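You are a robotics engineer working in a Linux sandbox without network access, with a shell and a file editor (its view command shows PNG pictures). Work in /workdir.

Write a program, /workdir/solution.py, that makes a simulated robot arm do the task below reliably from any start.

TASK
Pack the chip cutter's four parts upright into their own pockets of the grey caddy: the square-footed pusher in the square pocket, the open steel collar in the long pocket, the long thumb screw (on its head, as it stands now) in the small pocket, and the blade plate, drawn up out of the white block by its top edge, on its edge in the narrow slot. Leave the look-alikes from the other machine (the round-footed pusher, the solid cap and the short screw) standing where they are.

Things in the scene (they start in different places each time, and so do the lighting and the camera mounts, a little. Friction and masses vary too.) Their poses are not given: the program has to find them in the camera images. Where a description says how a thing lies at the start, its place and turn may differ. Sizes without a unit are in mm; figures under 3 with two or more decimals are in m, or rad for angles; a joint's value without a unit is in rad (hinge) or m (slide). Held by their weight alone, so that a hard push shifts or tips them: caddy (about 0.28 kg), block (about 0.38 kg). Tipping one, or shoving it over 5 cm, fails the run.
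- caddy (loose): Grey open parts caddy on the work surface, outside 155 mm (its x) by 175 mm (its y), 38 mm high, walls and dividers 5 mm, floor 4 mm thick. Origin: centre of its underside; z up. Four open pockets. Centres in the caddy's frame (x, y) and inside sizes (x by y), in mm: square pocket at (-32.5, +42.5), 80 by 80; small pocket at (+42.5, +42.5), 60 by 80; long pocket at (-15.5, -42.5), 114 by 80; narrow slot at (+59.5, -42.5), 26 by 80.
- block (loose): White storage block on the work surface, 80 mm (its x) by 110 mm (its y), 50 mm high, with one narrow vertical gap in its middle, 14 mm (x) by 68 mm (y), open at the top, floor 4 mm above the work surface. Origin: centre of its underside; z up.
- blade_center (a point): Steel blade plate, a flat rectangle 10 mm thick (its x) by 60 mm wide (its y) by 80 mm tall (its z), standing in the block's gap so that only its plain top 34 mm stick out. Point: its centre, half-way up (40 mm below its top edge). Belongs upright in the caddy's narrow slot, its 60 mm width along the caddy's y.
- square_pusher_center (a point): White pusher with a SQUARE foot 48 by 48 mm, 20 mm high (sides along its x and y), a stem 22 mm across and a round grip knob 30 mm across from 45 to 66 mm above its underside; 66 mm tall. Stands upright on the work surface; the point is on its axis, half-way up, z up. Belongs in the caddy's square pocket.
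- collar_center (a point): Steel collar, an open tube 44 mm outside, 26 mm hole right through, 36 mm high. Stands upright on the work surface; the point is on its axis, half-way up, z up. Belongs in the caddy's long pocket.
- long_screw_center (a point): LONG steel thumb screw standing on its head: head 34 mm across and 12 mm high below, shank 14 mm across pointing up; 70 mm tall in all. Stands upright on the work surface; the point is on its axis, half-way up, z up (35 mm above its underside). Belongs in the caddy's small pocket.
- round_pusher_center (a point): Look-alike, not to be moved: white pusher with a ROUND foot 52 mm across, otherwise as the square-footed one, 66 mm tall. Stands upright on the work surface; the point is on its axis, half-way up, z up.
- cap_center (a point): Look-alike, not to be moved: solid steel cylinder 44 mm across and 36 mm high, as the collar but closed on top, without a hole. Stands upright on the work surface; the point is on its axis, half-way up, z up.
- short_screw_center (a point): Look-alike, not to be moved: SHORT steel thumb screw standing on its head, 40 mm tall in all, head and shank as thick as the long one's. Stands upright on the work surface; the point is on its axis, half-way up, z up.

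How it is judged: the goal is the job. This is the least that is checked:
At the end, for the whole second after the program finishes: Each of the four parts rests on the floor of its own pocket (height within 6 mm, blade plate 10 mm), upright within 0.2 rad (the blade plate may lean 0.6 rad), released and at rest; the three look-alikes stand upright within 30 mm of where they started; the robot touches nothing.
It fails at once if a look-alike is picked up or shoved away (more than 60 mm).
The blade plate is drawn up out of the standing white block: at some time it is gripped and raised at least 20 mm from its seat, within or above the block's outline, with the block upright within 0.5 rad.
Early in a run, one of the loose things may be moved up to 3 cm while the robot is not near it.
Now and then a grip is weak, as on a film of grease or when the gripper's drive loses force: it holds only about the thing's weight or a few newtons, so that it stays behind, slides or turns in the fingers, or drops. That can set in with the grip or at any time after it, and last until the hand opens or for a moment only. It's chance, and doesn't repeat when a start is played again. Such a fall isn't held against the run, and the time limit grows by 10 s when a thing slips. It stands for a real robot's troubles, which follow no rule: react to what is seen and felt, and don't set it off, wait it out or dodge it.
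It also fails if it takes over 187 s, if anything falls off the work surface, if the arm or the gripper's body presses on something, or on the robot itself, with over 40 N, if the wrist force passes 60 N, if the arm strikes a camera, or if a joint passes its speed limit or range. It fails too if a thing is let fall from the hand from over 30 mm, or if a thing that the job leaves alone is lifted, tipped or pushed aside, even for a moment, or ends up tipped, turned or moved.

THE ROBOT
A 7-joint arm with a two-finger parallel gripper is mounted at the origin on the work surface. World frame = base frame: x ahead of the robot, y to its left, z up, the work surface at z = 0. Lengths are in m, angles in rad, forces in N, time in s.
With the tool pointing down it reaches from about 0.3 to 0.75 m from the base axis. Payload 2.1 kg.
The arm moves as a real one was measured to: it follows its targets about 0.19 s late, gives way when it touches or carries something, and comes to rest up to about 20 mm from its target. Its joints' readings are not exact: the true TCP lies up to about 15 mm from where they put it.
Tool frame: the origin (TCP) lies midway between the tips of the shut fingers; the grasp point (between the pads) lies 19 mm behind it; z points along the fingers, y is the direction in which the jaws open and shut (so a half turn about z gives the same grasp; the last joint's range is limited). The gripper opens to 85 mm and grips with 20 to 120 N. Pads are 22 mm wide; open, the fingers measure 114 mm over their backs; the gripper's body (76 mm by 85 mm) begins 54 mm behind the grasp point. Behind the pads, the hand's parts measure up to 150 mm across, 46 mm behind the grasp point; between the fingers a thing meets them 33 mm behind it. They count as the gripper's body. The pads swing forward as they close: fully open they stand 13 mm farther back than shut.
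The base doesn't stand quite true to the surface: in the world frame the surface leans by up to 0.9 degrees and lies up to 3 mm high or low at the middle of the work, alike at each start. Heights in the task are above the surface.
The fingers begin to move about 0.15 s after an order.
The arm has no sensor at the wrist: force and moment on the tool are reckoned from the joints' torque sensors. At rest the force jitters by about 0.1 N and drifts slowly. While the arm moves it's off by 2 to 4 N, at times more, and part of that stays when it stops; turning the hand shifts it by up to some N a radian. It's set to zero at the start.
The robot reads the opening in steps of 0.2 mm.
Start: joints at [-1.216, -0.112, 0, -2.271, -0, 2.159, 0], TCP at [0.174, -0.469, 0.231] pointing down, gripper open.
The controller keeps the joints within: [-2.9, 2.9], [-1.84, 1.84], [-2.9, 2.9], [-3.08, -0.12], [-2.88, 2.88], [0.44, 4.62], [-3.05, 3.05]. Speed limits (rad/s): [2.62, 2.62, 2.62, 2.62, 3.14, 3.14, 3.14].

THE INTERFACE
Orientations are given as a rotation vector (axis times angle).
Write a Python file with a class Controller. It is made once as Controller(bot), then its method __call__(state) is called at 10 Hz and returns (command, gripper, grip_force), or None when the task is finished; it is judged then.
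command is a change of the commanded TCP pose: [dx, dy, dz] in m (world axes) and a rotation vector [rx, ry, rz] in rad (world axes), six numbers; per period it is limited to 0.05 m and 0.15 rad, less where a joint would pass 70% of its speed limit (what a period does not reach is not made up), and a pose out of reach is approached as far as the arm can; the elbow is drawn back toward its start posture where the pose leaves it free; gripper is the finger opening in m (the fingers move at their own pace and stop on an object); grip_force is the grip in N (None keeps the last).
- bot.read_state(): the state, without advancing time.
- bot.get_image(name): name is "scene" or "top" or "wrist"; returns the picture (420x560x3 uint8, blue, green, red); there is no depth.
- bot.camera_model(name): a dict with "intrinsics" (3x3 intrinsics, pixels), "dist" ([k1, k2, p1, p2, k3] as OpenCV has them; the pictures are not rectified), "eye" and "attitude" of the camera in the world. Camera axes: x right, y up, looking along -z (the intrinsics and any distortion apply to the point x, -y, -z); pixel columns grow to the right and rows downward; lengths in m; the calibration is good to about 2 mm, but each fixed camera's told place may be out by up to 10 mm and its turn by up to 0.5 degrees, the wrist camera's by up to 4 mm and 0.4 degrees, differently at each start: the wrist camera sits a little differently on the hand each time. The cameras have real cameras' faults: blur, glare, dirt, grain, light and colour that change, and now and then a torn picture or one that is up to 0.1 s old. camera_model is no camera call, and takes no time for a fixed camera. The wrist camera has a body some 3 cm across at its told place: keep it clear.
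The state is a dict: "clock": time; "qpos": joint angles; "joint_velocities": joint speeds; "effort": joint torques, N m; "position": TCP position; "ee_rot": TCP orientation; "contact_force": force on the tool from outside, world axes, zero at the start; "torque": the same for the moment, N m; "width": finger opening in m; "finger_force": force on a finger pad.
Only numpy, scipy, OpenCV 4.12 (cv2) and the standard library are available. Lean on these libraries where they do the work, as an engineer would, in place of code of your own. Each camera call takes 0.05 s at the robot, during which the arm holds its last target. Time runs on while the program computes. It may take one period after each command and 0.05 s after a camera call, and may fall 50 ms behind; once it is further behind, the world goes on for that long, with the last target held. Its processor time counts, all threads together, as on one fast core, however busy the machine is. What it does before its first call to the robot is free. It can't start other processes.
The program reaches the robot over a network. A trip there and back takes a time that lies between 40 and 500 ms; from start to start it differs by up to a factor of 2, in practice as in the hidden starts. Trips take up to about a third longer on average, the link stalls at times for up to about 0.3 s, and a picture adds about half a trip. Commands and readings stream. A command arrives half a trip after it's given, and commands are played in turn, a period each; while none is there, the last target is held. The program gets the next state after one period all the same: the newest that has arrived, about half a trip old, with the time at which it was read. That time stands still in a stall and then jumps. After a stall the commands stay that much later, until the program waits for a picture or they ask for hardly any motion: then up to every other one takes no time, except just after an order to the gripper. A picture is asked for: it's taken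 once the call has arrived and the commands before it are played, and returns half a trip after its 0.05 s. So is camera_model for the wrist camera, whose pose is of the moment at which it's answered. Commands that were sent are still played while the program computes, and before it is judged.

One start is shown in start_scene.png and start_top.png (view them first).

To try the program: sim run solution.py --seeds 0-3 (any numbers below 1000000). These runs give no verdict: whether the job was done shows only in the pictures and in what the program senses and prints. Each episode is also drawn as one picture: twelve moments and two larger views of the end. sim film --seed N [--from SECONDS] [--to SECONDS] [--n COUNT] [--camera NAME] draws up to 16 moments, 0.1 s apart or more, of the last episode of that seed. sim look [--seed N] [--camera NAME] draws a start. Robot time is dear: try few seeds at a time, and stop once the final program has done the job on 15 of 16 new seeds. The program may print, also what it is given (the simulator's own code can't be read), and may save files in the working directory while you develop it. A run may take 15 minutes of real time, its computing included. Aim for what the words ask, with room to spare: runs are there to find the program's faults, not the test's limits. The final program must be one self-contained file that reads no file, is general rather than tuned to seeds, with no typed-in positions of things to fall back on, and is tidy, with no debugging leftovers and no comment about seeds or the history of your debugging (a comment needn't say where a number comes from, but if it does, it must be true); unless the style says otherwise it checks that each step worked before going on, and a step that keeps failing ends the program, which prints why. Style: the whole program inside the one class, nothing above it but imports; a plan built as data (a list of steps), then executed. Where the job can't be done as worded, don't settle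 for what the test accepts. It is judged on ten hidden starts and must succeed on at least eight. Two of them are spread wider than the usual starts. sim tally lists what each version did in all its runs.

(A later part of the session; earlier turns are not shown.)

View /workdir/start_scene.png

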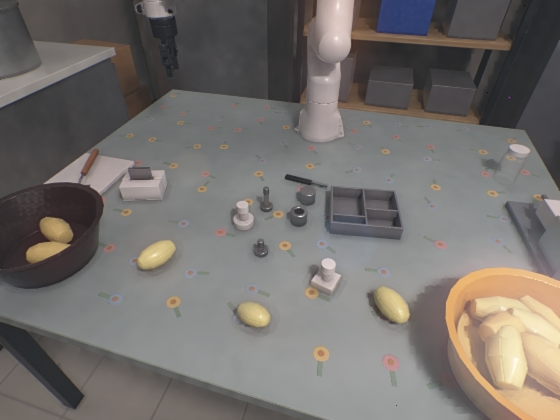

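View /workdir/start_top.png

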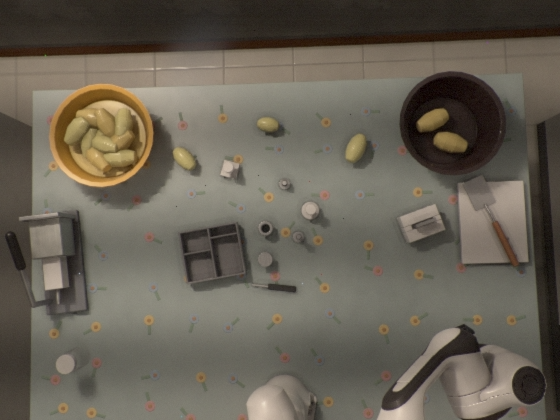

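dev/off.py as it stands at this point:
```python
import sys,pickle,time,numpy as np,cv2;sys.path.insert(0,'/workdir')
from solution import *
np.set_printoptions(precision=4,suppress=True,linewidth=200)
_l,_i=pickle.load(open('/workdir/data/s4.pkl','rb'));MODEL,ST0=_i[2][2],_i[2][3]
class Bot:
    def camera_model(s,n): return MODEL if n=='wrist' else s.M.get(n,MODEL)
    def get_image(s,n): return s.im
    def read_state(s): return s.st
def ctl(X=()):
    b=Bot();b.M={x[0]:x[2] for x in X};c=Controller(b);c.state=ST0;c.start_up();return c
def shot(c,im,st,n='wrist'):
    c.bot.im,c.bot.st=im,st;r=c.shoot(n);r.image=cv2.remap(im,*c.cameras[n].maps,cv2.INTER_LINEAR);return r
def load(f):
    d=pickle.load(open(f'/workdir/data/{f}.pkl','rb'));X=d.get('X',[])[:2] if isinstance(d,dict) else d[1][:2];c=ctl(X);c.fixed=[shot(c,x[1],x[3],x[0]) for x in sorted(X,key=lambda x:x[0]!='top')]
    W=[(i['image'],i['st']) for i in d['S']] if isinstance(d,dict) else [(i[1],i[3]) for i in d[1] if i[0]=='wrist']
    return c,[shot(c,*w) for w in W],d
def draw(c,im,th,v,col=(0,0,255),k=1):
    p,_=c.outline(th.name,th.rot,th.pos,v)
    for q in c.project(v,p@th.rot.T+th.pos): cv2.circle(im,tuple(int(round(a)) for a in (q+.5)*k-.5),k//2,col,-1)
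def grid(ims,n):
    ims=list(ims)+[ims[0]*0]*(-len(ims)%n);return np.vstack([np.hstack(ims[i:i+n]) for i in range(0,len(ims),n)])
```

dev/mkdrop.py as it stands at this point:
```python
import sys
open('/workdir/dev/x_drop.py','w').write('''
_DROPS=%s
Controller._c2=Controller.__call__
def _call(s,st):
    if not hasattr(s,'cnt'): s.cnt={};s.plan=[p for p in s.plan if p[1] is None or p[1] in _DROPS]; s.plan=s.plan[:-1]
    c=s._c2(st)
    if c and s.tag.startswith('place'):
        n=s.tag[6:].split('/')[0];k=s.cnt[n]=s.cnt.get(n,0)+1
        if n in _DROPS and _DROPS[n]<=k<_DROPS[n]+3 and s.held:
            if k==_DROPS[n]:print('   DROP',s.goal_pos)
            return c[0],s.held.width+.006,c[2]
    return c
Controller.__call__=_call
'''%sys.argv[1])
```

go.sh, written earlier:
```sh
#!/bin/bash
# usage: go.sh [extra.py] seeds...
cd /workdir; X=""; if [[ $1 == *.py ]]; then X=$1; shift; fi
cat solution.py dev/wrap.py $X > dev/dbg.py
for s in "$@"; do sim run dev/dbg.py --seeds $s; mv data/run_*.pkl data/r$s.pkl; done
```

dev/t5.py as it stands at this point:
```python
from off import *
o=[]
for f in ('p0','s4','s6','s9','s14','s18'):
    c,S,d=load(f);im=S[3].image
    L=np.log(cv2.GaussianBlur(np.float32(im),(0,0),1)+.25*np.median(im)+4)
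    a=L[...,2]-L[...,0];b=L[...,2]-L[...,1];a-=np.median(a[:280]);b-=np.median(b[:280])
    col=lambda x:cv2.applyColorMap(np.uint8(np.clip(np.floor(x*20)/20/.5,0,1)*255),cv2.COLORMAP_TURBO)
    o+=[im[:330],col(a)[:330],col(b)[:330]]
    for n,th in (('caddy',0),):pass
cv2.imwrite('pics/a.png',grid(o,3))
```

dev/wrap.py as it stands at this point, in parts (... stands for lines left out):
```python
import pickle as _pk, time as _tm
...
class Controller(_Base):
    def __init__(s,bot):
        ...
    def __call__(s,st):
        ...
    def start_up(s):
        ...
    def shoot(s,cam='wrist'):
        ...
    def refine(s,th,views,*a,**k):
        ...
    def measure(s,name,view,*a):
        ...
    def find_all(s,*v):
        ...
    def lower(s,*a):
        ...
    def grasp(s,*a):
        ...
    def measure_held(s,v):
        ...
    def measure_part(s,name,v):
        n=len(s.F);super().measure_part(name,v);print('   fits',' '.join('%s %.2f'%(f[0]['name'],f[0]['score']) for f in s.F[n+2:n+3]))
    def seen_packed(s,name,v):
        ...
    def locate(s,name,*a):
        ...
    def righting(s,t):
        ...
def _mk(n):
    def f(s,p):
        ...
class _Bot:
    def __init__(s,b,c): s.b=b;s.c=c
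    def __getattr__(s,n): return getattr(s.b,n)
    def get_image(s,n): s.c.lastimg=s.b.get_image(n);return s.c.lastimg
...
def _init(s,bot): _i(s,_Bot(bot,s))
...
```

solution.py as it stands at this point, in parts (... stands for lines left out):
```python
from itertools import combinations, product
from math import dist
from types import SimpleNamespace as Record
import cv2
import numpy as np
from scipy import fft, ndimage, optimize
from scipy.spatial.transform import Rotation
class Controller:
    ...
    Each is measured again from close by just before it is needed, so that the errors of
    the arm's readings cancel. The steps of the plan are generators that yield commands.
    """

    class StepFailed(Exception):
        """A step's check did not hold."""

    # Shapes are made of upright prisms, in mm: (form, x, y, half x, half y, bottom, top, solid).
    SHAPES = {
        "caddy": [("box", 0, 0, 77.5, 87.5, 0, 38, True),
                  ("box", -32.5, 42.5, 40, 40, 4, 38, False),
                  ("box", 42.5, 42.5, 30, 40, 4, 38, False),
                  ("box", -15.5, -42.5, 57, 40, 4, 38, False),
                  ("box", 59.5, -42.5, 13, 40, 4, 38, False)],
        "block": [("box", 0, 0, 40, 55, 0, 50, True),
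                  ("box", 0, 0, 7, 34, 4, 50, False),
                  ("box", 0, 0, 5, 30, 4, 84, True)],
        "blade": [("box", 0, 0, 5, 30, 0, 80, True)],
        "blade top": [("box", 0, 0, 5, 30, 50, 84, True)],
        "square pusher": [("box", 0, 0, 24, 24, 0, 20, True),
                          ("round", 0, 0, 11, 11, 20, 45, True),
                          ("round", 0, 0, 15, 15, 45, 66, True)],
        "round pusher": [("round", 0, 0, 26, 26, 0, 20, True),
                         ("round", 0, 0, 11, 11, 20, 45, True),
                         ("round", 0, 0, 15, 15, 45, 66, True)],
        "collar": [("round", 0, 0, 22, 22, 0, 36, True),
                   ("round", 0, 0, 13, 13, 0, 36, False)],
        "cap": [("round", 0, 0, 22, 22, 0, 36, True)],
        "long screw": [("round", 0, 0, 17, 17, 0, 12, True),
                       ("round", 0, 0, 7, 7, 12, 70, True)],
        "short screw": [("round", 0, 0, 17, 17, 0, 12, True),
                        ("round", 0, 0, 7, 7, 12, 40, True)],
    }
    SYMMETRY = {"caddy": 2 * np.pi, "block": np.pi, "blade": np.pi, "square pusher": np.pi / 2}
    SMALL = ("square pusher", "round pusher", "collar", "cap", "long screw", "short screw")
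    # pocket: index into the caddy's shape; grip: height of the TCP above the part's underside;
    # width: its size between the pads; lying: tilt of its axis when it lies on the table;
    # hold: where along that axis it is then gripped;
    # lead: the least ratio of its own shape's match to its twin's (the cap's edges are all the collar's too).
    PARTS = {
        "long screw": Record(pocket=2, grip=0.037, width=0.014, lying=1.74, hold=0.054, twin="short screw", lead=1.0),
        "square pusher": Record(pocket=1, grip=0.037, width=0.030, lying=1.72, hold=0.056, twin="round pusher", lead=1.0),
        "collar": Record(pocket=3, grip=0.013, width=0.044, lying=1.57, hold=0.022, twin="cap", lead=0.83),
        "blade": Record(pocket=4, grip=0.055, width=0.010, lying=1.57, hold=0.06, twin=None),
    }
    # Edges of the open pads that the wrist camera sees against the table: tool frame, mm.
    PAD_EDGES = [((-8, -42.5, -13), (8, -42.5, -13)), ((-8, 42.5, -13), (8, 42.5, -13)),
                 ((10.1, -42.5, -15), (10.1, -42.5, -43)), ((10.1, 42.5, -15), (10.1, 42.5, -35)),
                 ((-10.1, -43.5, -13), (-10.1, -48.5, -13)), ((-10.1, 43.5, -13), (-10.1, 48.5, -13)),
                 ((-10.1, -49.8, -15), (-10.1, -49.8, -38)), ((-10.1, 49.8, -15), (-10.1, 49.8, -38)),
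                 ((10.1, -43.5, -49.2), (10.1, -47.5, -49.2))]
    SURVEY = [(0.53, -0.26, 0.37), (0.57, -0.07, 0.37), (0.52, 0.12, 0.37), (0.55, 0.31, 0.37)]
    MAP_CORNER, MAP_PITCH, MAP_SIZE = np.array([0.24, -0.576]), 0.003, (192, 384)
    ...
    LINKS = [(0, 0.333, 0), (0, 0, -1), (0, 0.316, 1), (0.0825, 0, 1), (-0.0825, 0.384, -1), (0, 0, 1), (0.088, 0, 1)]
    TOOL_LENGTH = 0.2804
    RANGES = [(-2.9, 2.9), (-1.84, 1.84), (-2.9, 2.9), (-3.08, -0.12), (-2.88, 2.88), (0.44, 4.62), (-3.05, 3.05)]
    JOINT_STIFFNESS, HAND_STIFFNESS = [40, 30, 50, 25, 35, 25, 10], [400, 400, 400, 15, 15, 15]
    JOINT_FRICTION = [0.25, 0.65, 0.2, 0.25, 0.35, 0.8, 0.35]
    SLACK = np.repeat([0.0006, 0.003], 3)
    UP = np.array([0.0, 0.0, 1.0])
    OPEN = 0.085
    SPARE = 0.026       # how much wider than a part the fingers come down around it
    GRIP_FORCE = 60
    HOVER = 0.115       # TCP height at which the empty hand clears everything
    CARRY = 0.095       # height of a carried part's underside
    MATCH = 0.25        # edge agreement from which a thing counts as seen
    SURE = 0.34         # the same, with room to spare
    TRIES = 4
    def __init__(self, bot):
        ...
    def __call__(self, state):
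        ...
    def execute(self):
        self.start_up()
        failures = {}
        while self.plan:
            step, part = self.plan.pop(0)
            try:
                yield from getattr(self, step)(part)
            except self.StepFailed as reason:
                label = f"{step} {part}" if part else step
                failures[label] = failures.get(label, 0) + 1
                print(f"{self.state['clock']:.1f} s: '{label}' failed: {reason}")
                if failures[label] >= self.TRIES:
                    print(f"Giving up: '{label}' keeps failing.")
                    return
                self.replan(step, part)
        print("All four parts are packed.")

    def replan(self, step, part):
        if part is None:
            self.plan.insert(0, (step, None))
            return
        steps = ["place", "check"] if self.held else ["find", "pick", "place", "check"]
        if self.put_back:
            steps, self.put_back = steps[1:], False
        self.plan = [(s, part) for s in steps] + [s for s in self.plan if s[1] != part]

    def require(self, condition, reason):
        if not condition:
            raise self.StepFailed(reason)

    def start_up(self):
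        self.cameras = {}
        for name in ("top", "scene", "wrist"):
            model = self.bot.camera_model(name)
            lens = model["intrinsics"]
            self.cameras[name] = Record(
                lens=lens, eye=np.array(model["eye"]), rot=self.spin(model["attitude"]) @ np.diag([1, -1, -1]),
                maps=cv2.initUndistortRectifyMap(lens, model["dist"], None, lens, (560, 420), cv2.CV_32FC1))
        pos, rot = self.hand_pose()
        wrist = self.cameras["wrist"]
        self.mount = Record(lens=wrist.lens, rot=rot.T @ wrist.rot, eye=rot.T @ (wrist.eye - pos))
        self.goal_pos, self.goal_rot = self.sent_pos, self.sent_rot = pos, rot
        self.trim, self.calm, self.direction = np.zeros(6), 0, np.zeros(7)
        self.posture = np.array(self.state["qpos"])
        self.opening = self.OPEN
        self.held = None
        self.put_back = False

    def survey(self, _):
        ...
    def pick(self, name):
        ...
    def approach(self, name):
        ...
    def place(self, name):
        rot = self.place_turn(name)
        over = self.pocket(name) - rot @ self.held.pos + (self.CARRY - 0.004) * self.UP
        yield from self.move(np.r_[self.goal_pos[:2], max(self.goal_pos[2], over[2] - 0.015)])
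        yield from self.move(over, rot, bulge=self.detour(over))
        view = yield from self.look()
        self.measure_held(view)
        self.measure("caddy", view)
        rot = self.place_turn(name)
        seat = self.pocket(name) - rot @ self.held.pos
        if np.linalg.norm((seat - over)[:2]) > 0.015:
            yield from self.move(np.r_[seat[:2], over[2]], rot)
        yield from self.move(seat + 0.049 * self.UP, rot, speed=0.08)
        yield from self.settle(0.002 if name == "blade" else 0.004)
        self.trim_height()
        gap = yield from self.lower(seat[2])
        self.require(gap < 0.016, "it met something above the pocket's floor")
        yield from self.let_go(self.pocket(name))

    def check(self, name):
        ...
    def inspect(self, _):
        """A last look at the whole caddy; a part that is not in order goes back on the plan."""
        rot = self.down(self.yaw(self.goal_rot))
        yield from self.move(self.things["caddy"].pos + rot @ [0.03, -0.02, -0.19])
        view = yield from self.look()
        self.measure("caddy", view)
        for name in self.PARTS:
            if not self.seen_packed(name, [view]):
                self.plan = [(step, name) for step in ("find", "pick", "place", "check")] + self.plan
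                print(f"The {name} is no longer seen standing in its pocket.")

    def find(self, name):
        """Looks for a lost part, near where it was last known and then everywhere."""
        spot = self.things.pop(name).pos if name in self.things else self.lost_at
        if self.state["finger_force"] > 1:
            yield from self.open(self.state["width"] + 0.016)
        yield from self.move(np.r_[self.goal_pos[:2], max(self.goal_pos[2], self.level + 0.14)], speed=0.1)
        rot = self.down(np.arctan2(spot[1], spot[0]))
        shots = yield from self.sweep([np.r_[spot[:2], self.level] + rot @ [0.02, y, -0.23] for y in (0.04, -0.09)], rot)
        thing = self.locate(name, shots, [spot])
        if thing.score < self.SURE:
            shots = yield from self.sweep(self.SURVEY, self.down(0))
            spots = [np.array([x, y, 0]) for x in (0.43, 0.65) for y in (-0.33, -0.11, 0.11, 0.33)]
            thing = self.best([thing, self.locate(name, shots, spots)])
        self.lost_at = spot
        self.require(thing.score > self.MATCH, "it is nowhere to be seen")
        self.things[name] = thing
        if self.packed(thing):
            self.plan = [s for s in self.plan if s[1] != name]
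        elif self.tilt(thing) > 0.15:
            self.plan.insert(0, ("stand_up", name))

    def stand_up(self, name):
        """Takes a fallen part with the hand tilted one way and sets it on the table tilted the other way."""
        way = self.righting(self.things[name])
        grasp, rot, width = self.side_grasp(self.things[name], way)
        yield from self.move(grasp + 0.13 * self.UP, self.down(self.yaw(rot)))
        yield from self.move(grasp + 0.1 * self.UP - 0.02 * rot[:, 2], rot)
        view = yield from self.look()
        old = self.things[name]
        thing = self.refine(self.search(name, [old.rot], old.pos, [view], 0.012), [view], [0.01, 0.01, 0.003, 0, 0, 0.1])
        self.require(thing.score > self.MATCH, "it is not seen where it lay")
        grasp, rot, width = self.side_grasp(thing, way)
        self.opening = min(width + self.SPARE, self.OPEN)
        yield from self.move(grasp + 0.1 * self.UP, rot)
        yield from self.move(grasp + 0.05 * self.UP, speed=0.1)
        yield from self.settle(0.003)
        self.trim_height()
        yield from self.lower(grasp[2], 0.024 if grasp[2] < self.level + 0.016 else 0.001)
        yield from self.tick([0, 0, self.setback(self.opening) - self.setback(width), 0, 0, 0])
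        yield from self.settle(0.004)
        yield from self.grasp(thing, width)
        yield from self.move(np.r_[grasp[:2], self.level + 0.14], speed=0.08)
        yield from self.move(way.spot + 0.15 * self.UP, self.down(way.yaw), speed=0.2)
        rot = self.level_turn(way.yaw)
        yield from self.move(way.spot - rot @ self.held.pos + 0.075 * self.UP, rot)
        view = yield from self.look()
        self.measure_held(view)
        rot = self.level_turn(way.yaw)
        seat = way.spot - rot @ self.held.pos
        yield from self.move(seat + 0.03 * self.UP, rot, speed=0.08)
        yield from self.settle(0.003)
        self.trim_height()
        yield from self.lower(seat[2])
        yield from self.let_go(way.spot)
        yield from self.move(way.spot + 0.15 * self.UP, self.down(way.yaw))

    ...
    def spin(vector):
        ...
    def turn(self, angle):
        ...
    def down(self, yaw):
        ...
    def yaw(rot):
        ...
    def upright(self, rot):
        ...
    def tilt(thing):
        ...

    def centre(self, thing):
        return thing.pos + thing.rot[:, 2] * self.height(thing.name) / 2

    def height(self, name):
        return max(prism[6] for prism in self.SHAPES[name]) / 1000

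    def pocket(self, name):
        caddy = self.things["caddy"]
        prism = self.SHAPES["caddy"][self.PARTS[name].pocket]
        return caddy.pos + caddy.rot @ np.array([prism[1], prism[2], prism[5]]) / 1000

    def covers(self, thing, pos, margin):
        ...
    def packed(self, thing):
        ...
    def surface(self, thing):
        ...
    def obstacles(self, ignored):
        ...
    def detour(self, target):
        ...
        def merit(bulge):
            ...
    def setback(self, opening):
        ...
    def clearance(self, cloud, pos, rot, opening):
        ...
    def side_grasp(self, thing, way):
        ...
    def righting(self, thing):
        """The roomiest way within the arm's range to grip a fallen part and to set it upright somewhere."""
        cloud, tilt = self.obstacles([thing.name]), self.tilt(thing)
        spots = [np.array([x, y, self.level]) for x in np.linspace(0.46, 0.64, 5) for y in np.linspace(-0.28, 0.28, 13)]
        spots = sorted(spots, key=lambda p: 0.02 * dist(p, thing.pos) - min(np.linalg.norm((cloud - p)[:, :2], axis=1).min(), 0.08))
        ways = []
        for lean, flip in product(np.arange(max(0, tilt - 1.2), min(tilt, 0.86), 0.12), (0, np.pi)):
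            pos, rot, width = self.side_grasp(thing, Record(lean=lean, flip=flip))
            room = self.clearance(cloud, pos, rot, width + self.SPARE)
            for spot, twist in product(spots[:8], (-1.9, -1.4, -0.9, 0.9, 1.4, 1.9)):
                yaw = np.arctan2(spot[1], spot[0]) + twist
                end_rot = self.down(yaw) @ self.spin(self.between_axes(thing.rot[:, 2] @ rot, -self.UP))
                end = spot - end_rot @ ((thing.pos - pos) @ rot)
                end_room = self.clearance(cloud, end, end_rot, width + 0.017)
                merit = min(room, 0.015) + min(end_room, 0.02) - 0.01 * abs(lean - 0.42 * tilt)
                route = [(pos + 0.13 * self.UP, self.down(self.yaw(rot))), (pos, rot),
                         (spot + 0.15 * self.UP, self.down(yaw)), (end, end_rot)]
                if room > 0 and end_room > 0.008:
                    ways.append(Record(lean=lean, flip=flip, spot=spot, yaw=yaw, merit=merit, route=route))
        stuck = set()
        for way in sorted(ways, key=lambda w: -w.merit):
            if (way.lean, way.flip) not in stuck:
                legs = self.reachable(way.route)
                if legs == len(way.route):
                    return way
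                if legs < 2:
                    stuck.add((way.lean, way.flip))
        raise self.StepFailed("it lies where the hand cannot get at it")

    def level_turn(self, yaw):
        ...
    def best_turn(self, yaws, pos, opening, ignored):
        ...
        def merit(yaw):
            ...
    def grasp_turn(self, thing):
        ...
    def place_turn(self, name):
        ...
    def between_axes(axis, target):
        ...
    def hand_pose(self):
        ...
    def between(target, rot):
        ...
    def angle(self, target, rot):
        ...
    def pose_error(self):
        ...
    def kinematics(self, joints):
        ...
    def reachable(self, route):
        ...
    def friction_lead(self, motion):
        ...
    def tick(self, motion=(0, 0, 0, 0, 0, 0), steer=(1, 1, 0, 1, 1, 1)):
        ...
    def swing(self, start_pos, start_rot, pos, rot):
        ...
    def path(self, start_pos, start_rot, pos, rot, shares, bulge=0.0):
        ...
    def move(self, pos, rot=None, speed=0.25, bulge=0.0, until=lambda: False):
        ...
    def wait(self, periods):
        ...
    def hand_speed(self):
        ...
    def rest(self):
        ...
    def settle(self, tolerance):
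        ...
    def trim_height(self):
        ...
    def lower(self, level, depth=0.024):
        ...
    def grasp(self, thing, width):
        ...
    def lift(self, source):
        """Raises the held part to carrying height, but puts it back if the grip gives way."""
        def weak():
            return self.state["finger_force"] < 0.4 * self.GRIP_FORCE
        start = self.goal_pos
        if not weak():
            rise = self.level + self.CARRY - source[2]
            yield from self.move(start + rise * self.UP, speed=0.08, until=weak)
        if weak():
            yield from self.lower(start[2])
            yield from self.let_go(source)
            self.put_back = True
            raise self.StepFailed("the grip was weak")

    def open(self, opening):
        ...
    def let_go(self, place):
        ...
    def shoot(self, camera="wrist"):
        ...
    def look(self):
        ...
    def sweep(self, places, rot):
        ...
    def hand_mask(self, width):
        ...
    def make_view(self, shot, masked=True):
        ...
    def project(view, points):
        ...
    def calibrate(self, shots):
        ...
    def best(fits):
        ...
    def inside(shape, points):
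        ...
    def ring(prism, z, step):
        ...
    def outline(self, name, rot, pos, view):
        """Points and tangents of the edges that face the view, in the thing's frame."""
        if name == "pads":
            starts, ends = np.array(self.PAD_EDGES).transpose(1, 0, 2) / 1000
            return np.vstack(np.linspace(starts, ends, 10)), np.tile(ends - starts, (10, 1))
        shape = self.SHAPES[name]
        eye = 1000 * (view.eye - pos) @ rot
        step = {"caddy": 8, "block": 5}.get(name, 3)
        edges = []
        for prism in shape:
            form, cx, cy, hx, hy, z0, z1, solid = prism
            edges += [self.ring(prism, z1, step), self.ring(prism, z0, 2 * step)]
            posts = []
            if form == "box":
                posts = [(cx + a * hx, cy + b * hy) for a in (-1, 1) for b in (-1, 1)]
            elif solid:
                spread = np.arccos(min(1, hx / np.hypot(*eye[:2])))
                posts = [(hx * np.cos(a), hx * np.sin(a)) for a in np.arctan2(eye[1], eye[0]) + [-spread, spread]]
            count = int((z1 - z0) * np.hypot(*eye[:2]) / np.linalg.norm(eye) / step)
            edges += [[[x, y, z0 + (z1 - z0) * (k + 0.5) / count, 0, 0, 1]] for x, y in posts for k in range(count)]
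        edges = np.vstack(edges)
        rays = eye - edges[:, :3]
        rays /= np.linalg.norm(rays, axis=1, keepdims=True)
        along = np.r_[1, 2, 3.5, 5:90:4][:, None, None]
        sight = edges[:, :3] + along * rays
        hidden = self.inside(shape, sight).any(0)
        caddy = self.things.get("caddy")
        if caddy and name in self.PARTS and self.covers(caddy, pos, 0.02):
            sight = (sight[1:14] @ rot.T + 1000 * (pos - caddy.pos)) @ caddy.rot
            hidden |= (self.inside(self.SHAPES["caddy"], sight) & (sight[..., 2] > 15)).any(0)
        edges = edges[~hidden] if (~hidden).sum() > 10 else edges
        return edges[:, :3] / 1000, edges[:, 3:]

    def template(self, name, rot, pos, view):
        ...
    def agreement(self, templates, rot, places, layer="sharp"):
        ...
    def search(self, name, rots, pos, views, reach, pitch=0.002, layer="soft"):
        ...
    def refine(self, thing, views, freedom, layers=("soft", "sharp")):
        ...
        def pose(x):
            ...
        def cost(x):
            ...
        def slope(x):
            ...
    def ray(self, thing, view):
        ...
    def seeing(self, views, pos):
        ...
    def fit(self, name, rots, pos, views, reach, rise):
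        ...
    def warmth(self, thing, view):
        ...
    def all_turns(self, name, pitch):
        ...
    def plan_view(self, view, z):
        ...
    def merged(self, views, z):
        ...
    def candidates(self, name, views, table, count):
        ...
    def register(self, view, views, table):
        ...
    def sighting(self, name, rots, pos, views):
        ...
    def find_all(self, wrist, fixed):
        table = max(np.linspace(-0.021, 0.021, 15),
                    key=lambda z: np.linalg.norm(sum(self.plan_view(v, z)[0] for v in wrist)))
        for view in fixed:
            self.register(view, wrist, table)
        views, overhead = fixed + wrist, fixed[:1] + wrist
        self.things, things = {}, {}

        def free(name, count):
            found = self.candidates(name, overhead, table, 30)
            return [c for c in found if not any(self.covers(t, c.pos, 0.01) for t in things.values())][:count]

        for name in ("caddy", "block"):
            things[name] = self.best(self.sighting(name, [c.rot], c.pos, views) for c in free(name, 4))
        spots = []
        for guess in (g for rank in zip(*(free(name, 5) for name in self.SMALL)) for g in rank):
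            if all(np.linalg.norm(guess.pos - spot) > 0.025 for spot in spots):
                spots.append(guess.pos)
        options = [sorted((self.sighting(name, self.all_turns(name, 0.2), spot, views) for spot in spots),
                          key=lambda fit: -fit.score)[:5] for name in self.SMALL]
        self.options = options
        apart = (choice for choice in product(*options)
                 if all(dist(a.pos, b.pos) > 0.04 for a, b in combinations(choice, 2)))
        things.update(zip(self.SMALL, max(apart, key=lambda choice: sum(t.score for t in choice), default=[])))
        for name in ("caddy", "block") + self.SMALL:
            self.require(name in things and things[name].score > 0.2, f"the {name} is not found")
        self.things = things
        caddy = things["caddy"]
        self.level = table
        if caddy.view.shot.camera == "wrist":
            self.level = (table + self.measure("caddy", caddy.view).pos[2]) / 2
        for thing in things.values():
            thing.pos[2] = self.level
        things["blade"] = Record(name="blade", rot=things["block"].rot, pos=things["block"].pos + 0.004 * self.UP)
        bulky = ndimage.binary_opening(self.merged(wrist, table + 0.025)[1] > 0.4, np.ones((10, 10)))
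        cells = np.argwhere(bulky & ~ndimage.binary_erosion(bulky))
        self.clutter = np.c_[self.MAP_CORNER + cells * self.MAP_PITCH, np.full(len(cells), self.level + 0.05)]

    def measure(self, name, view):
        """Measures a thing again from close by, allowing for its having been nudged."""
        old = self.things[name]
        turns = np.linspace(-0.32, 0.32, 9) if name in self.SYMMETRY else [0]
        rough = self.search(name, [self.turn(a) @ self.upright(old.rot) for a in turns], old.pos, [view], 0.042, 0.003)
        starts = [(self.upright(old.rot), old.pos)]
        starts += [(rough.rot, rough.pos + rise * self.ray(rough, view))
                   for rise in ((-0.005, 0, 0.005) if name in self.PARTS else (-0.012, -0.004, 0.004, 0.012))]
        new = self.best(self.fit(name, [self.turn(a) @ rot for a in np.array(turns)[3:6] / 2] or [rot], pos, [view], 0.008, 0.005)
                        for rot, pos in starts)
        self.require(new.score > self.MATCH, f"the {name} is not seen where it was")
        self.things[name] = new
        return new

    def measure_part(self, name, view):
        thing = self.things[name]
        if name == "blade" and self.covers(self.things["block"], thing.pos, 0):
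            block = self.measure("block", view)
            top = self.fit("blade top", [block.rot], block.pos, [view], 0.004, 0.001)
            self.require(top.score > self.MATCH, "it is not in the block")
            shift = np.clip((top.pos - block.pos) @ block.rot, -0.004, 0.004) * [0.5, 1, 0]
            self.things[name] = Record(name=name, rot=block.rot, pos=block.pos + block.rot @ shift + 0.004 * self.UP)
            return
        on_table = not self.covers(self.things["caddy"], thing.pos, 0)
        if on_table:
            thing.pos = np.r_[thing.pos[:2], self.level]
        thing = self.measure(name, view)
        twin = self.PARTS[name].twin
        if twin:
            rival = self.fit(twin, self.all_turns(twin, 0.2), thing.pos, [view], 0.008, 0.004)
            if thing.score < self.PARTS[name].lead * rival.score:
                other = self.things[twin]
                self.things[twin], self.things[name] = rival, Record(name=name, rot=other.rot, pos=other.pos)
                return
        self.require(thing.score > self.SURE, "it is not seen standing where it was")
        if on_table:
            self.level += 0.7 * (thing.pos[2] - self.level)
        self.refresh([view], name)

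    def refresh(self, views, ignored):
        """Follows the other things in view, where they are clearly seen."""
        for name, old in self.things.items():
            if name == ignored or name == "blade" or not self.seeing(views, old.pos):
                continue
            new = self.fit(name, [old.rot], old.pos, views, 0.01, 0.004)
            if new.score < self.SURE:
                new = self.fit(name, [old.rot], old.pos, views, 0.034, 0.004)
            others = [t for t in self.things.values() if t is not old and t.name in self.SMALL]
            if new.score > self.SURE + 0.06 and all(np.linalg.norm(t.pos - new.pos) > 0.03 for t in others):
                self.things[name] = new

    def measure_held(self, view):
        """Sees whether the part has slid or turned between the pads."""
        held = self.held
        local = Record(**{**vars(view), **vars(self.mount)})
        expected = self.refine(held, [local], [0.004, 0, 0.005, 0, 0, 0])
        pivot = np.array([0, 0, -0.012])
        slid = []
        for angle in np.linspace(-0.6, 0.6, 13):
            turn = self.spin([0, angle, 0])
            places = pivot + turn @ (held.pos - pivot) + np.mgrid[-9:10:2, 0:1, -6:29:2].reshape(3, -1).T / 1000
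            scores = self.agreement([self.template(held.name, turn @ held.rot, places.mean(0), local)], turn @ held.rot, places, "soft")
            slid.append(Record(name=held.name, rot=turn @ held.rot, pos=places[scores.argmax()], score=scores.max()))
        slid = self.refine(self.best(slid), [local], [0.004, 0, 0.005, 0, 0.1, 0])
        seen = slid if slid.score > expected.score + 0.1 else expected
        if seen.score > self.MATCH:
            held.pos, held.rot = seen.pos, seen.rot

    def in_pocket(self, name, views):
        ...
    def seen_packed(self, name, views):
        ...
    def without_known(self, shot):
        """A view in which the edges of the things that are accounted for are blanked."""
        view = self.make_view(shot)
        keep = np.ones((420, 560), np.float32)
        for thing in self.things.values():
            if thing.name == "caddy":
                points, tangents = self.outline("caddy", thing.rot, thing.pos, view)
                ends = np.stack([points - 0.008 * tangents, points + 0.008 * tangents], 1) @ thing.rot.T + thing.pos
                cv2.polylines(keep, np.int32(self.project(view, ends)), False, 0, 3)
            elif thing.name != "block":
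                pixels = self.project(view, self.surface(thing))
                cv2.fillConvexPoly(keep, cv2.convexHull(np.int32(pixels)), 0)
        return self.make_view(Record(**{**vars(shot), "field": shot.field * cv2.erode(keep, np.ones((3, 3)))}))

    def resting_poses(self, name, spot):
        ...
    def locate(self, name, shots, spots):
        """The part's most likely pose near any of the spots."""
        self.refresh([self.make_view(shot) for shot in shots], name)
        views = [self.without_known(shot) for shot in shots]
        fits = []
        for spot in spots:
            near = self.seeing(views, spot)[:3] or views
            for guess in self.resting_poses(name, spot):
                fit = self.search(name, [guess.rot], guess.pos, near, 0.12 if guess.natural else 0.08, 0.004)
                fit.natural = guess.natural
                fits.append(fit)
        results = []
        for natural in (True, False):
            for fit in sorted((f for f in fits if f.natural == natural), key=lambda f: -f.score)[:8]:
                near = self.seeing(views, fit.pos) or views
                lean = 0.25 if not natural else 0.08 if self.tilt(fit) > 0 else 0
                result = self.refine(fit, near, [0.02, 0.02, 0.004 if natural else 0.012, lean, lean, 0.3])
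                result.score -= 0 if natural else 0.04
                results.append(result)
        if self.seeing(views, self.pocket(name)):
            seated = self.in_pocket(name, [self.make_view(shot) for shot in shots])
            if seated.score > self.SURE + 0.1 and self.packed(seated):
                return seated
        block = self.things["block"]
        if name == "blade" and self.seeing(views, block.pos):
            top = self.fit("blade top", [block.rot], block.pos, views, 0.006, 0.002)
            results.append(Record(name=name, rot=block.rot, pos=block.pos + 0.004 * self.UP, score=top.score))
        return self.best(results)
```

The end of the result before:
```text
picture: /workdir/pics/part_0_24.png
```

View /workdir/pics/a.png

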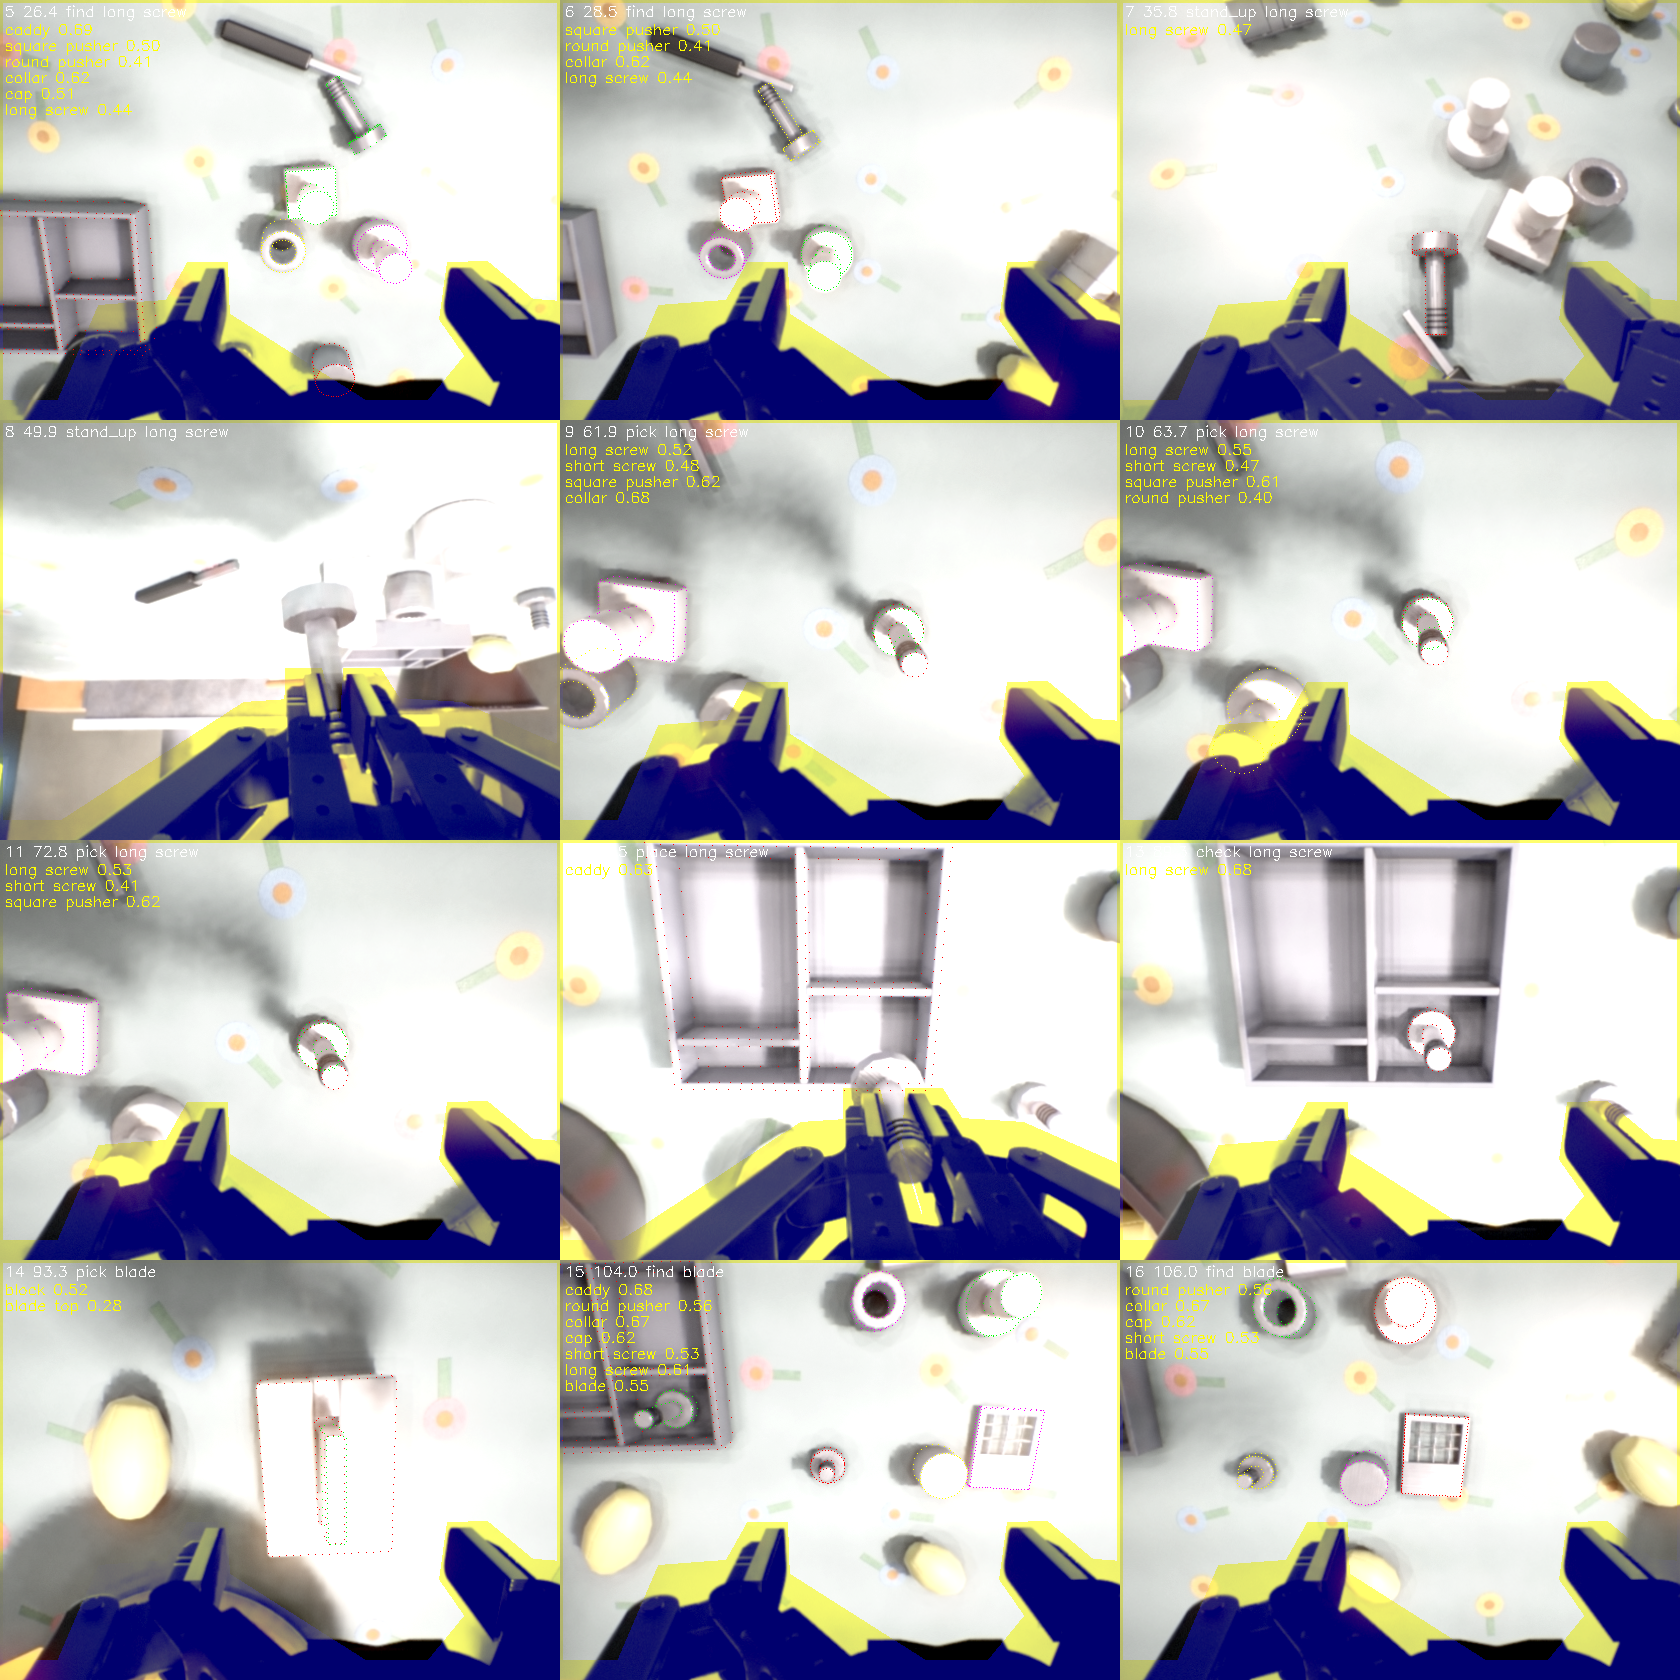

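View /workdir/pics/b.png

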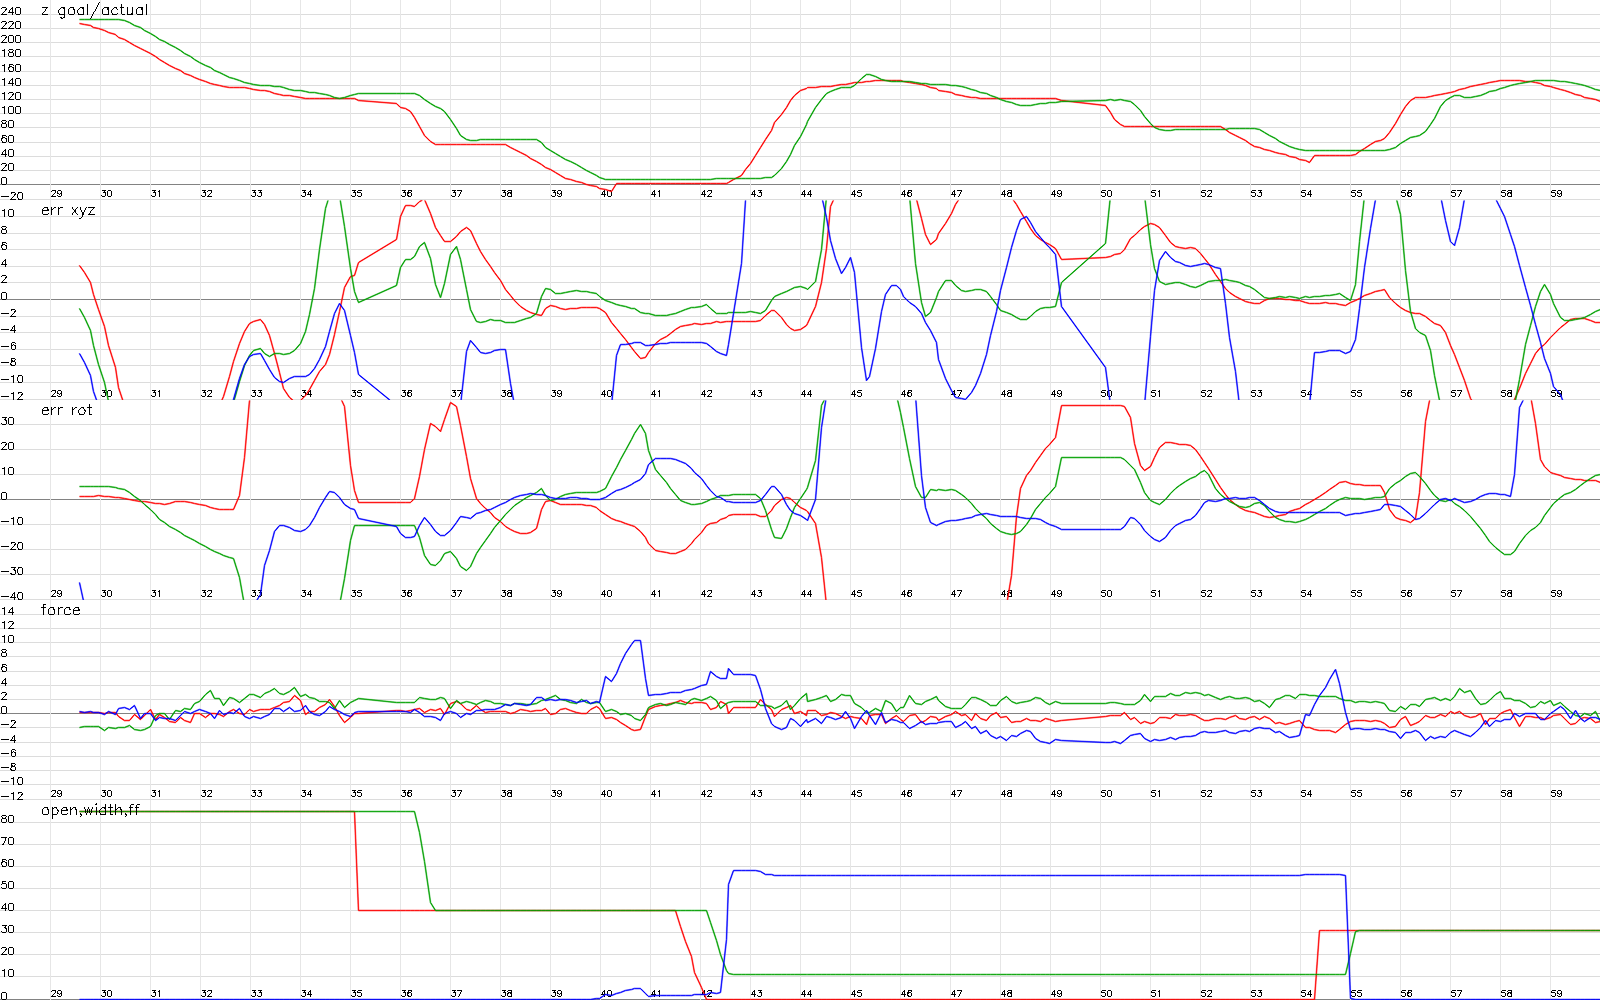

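```bash
cd /workdir; cat > dev/t9.py <<'E'
from off import *
c,S,d=load('r24');c.mount.eye=d['model'][2];o=[]
for k in (16,17,18,19):
    ths=[th for th,idx in d['F'] if k in idx and th['name']=='blade'];th=max(ths,key=lambda t:t['score']);v=c.make_view(S[k])
    x=.005*np.sign(th['rot'][2,0]);Y,Z=np.meshgrid(np.arange(-40,40,.2),np.arange(90,-10,-.2));P=np.stack([Y*0+x,Y/1e3,Z/1e3],-1)@th['rot'].T+th['pos']
    im=cv2.remap(S[k].image,np.float32(c.project(v,P)),None,cv2.INTER_CUBIC);im=np.uint8(255*(im/255)**2)
    for z in range(0,81,10):cv2.putText(im,'-%d'%z,(0,(90-z)*5+4),0,.4,(0,0,255))
    for y in range(-30,31,10):cv2.putText(im,'|%d'%y,((y+40)*5-2,490),0,.4,(0,0,255))
    o.append(im)
cv2.imwrite('pics/a.png',grid(o,4))
E
python3 dev/t9.py; cp data/r24.pkl data/d24.pkl
```

View /workdir/pics/a.png

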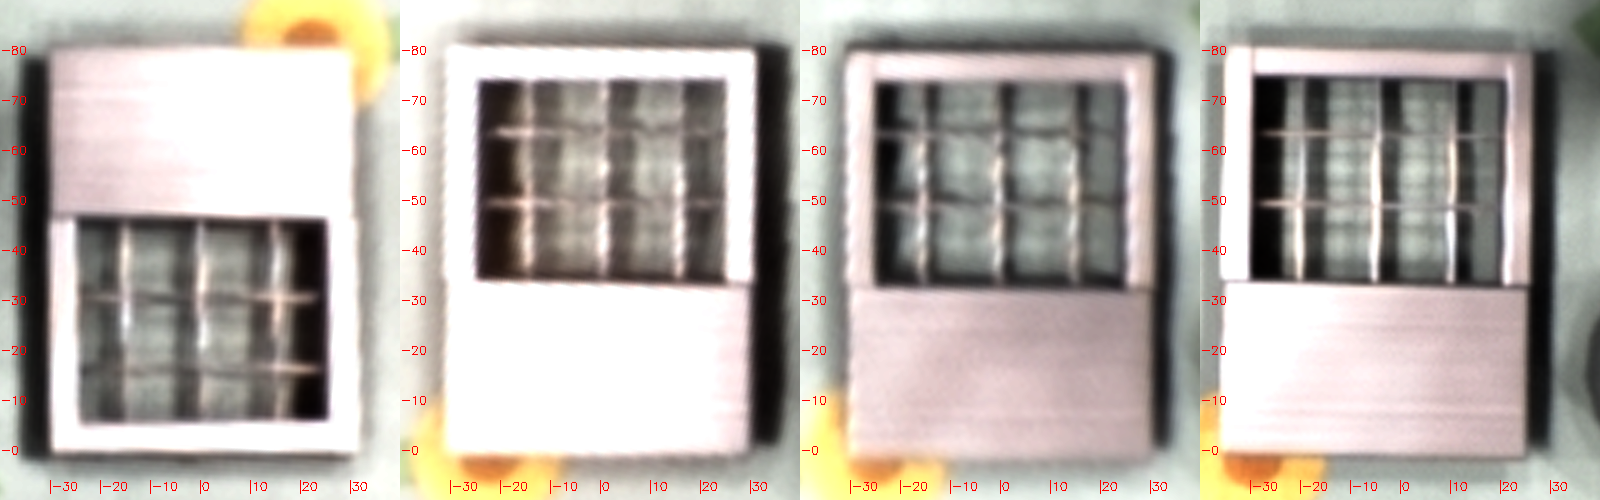

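```bash
cd /workdir; python3 - <<'E'
s=open('solution.py').read()
def rep(a,b,new):
    global s
    i=s.index(a);j=s.index(b,i) if b else len(s);s=s[:i]+new+s[j:]
def one(a,b):
    global s
    assert s.count(a)==1,(a,s.count(a));s=s.replace(a,b)
one('''        edges = np.vstack(edges)
        rays =''','''        if name == "blade" and abs(eye[0]) > 0.5 * np.linalg.norm(eye):
            y, z, _, ty, tz, _ = self.ring(self.BLADE_WINDOW, 0, 2).T
            edges.append(np.c_[y * 0 + 5 * np.sign(eye[0]), y, z, y * 0, ty, tz])
        edges = np.vstack(edges)
        rays =''')
one("    SYMMETRY =",'''    BLADE_WINDOW = ("box", 0, 26, 25, 20)   # the cutting grid, in y and z; it shows which end is the bottom
    SYMMETRY =''')
rep("    def replan(","    def require(",'''    def replan(self, step, part, reason):
        if part is None or self.held or isinstance(reason, self.PutBack):
            self.plan.insert(0, (step, part))
        else:
            self.redo(part)

    def redo(self, part):
        self.plan = [(step, part) for step in ("find", "pick", "place", "check")] + [s for s in self.plan if s[1] != part]

''')
one("self.replan(step, part)","self.replan(step, part, reason)")
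one('''            self.put_back = True
            raise self.StepFailed("the grip was weak")''','''            raise self.PutBack("the grip was weak")''')
one("        self.put_back = False\n","")
one('''    # Shapes are made''','''    class PutBack(StepFailed):
        """The part was set down again where it stood."""

    # Shapes are made''')
one('''self.plan = [(step, name) for step in ("find", "pick", "place", "check")] + self.plan''','self.redo(name)')
one("yield from self.lower(start[2])","yield from self.lower(start[2], 0.004)\n            yield from self.wait(2)")
one('self.plan.insert(0, ("stand_up", name))','self.plan[:0] = [("take_up", name), ("stand_up", name)]')
one('''    def stand_up(self, name):
        """Takes a fallen part with the hand tilted one way and sets it on the table tilted the other way."""
        way = self.righting''','''    def take_up(self, name):
        """Grips a fallen part with the hand tilted one way, so that tilting it the other way rights the part."""
        way = self.way = self.righting''')
one('''        yield from self.move(np.r_[grasp[:2], self.level + 0.14], speed=0.08)
''','''
    def stand_up(self, _):
        way = self.way
        yield from self.move(np.r_[self.goal_pos[:2], self.level + 0.14], speed=0.08)
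''')
one("max(0, tilt - 1.2), min(tilt, 0.86), 0.12","max(0, tilt - 1.35), min(tilt, 0.86), 0.14")
one('''            self.require(top.score > self.MATCH, "it is not in the block")
            shift = np.clip((top.pos - block.pos) @ block.rot, -0.004, 0.004) * [0.5, 1, 0]
''','''            shift = np.clip((top.pos - block.pos) @ block.rot, -0.004, 0.004) * [0.5, 1, 0] * (top.score > self.SURE)
''')
one('''        if on_table:
            self.level += 0.7 * (thing.pos[2] - self.level)
''','')
one('''        self.things[name] = new
        return new
''','''        self.things[name] = new
        if name in ("caddy", "block"):
            self.levels[name] = new.pos[2]
        return new
''')
rep("        self.level = table\n","        for thing in things.values():",'''        self.levels = {"survey": table}
        if caddy.view.shot.camera == "wrist":
            self.measure("caddy", caddy.view)
''')
one("    def pocket(",'''    @property
    def level(self):
        """The table's height in the arm's readings."""
        return np.mean(list(self.levels.values()))

    def pocket(''')
one('''        if seen.score > self.MATCH:
            held.pos''','''        if seen.score > self.MATCH and (seen is slid or dist(seen.pos, held.pos) < 0.012):
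            held.pos''')
one('''        self.measure_held(view)
        self.measure("caddy", view)
''','''        self.measure_held(view)
        self.measure("caddy", view)
''')
one('twin="short screw", lead=1.0','twin="short screw", lead=0.93')
one('''            elif thing.name != "block":
''','''            else:
''')
one('''            top = self.fit("blade top", [block.rot], block.pos, views, 0.006, 0.002)''','''            top = self.fit("blade top", [block.rot], block.pos, whole, 0.006, 0.002)''')
one('''        self.refresh([self.make_view(shot) for shot in shots], name)
''','''        whole = [self.make_view(shot) for shot in shots]
        self.refresh(whole, name)
''')
one("self.in_pocket(name, [self.make_view(shot) for shot in shots])","self.in_pocket(name, whole)")
one("lean = 0.25 if not natural else 0.08 if self.tilt(fit) > 0 else 0",'lean = 0.25 if not natural else 0.08 if self.tilt(fit) > 1.6 else 0')
one("lying=1.57, hold=0.022","lying=np.pi / 2, hold=0.022");one("lying=1.57, hold=0.06","lying=np.pi / 2, hold=0.06")
open('solution.py','w').write(s)
E
sed -i "s/'stand_up',/'stand_up','take_up',/; s/s.F\[n+2:n+3\]/s.F[n+4:n+5]/" dev/wrap.py
python3 dev/mkdrop.py "{'long screw':30,'square pusher':28,'collar':36,'blade':45}"; dev/go.sh dev/x_drop.py 23 | cut -c1-170; cp data/r23.pkl data/d23.pkl
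```

```text
seed 23: stopped at 121.96 s: the program stopped with an error, or used up its computing time (121.96 s, 37.66 s of it while the program computed)
  peaks (forces smoothed over 0.04 s; joint_speed as a share of its limit): {'wrist_N': 2.23, 'joint_speed': 0.37}
  printed:
    Traceback (most recent call last):
      File "/workdir/dev/dbg.py", line 1163, in _call
        c=s._c2(st)
      File "/workdir/dev/dbg.py", line 1112, in __call__
        if c is None: _pk.dump(dict(L=s.L,S=s.S,F=s.F,E=s.E,X=s.X,model=(None,None,s.mount.eye),cams={k:dict(lens=v.lens,eye=v.eye,rot=v.rot) for k,v in s.cameras.items()
                      ~~~~~~~~^^^^^^^^^^^^^^^^^^^^^^^^^^^^^^^^^^^^^^^^^^^^^^^^^^^^^^^^^^^^^^^^^^^^^^^^^^^^^^^^^^^^^^^^^^^^^^^^^^^^^^^^^^^^^^^^^^^^^^^^^^^^^^^^^^^^^^^^^^^^
    OSError: [Errno 27] File too large
    0.0 survey None
       measure caddy [0.4732 0.3676 0.0058] d [-0.8347 -1.4197 17.7901] yaw -0.39 sc 0.62
       found caddy 0.62 block 0.50 square pusher 0.53 round pusher 0.47 collar 0.59 cap 0.59 long screw 0.39 short screw 0.42 -0.003104928137297262
    10.4 pick long screw
       measure long screw [ 0.7212  0.025  -0.0099] d [-0.8212 -3.9571 -6.8214] yaw 0.00 sc 0.55
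       fits short screw 0.43
       closed 0.0124 58.3 [ 0.0006  0.0019 -0.0011  0.0072  0.0013 -0.0009]
    21.1 place long screw
       held [ 0.3305 -0.     38.3935] [ 0.3305 -0.     38.3935] tilt 0.00 ['0.37', '0.37']
       measure caddy [0.4674 0.368  0.0058] d [-5.7627  0.4564  8.9245] yaw -0.40 sc 0.63
       DROP [0.5226 0.3909 0.0987]
    25.5 s: 'place long screw' failed: it slipped out of the fingers
    25.5 find long screw
       located [0.5239 0.3869 0.015 ] axis [ 0.2211 -0.8062  0.5488] 0.30
       located [ 0.3799 -0.2991 -0.0074] axis [0. 0. 1.] 0.45
    43.8 pick long screw
    57.1 s: 'pick long screw' failed: the long screw is not seen where it was
    57.1 find long screw
       located [ 0.4772 -0.1379  0.0139] axis [-0.1866 -0.9612 -0.2032] 0.40
    61.2 take_up long screw
    61.2 s: 'take_up long screw' failed: it lies where the hand cannot get at it
    61.2 find long screw
       located [ 0.4744 -0.1332  0.0145] axis [-0.3389 -0.9256 -0.1686] 0.27
       located [ 0.3801 -0.2993 -0.0068] axis [0. 0. 1.] 0.44
    75.4 pick long screw
    87.7 s: 'pick long screw' failed: the long screw is not seen where it was
    87.7 find long screw
       located [ 0.3759 -0.301  -0.0165] axis [0. 0. 1.] 0.35
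    91.7 pick long screw
    94.5 s: 'pick long screw' failed: the long screw is not seen where it was
    94.5 find long screw
       located [ 0.3749 -0.3012 -0.0145] axis [0. 0. 1.] 0.33
       located [ 0.3794 -0.2998 -0.0074] axis [0. 0. 1.] 0.44
    108.4 pick long screw
    121.7 s: 'pick long screw' failed: the long screw is not seen where it was
    Giving up: 'pick long screw' keeps failing.
seed 23 drawn, picture: /workdir/pics/film_21_23.png
1 run
```

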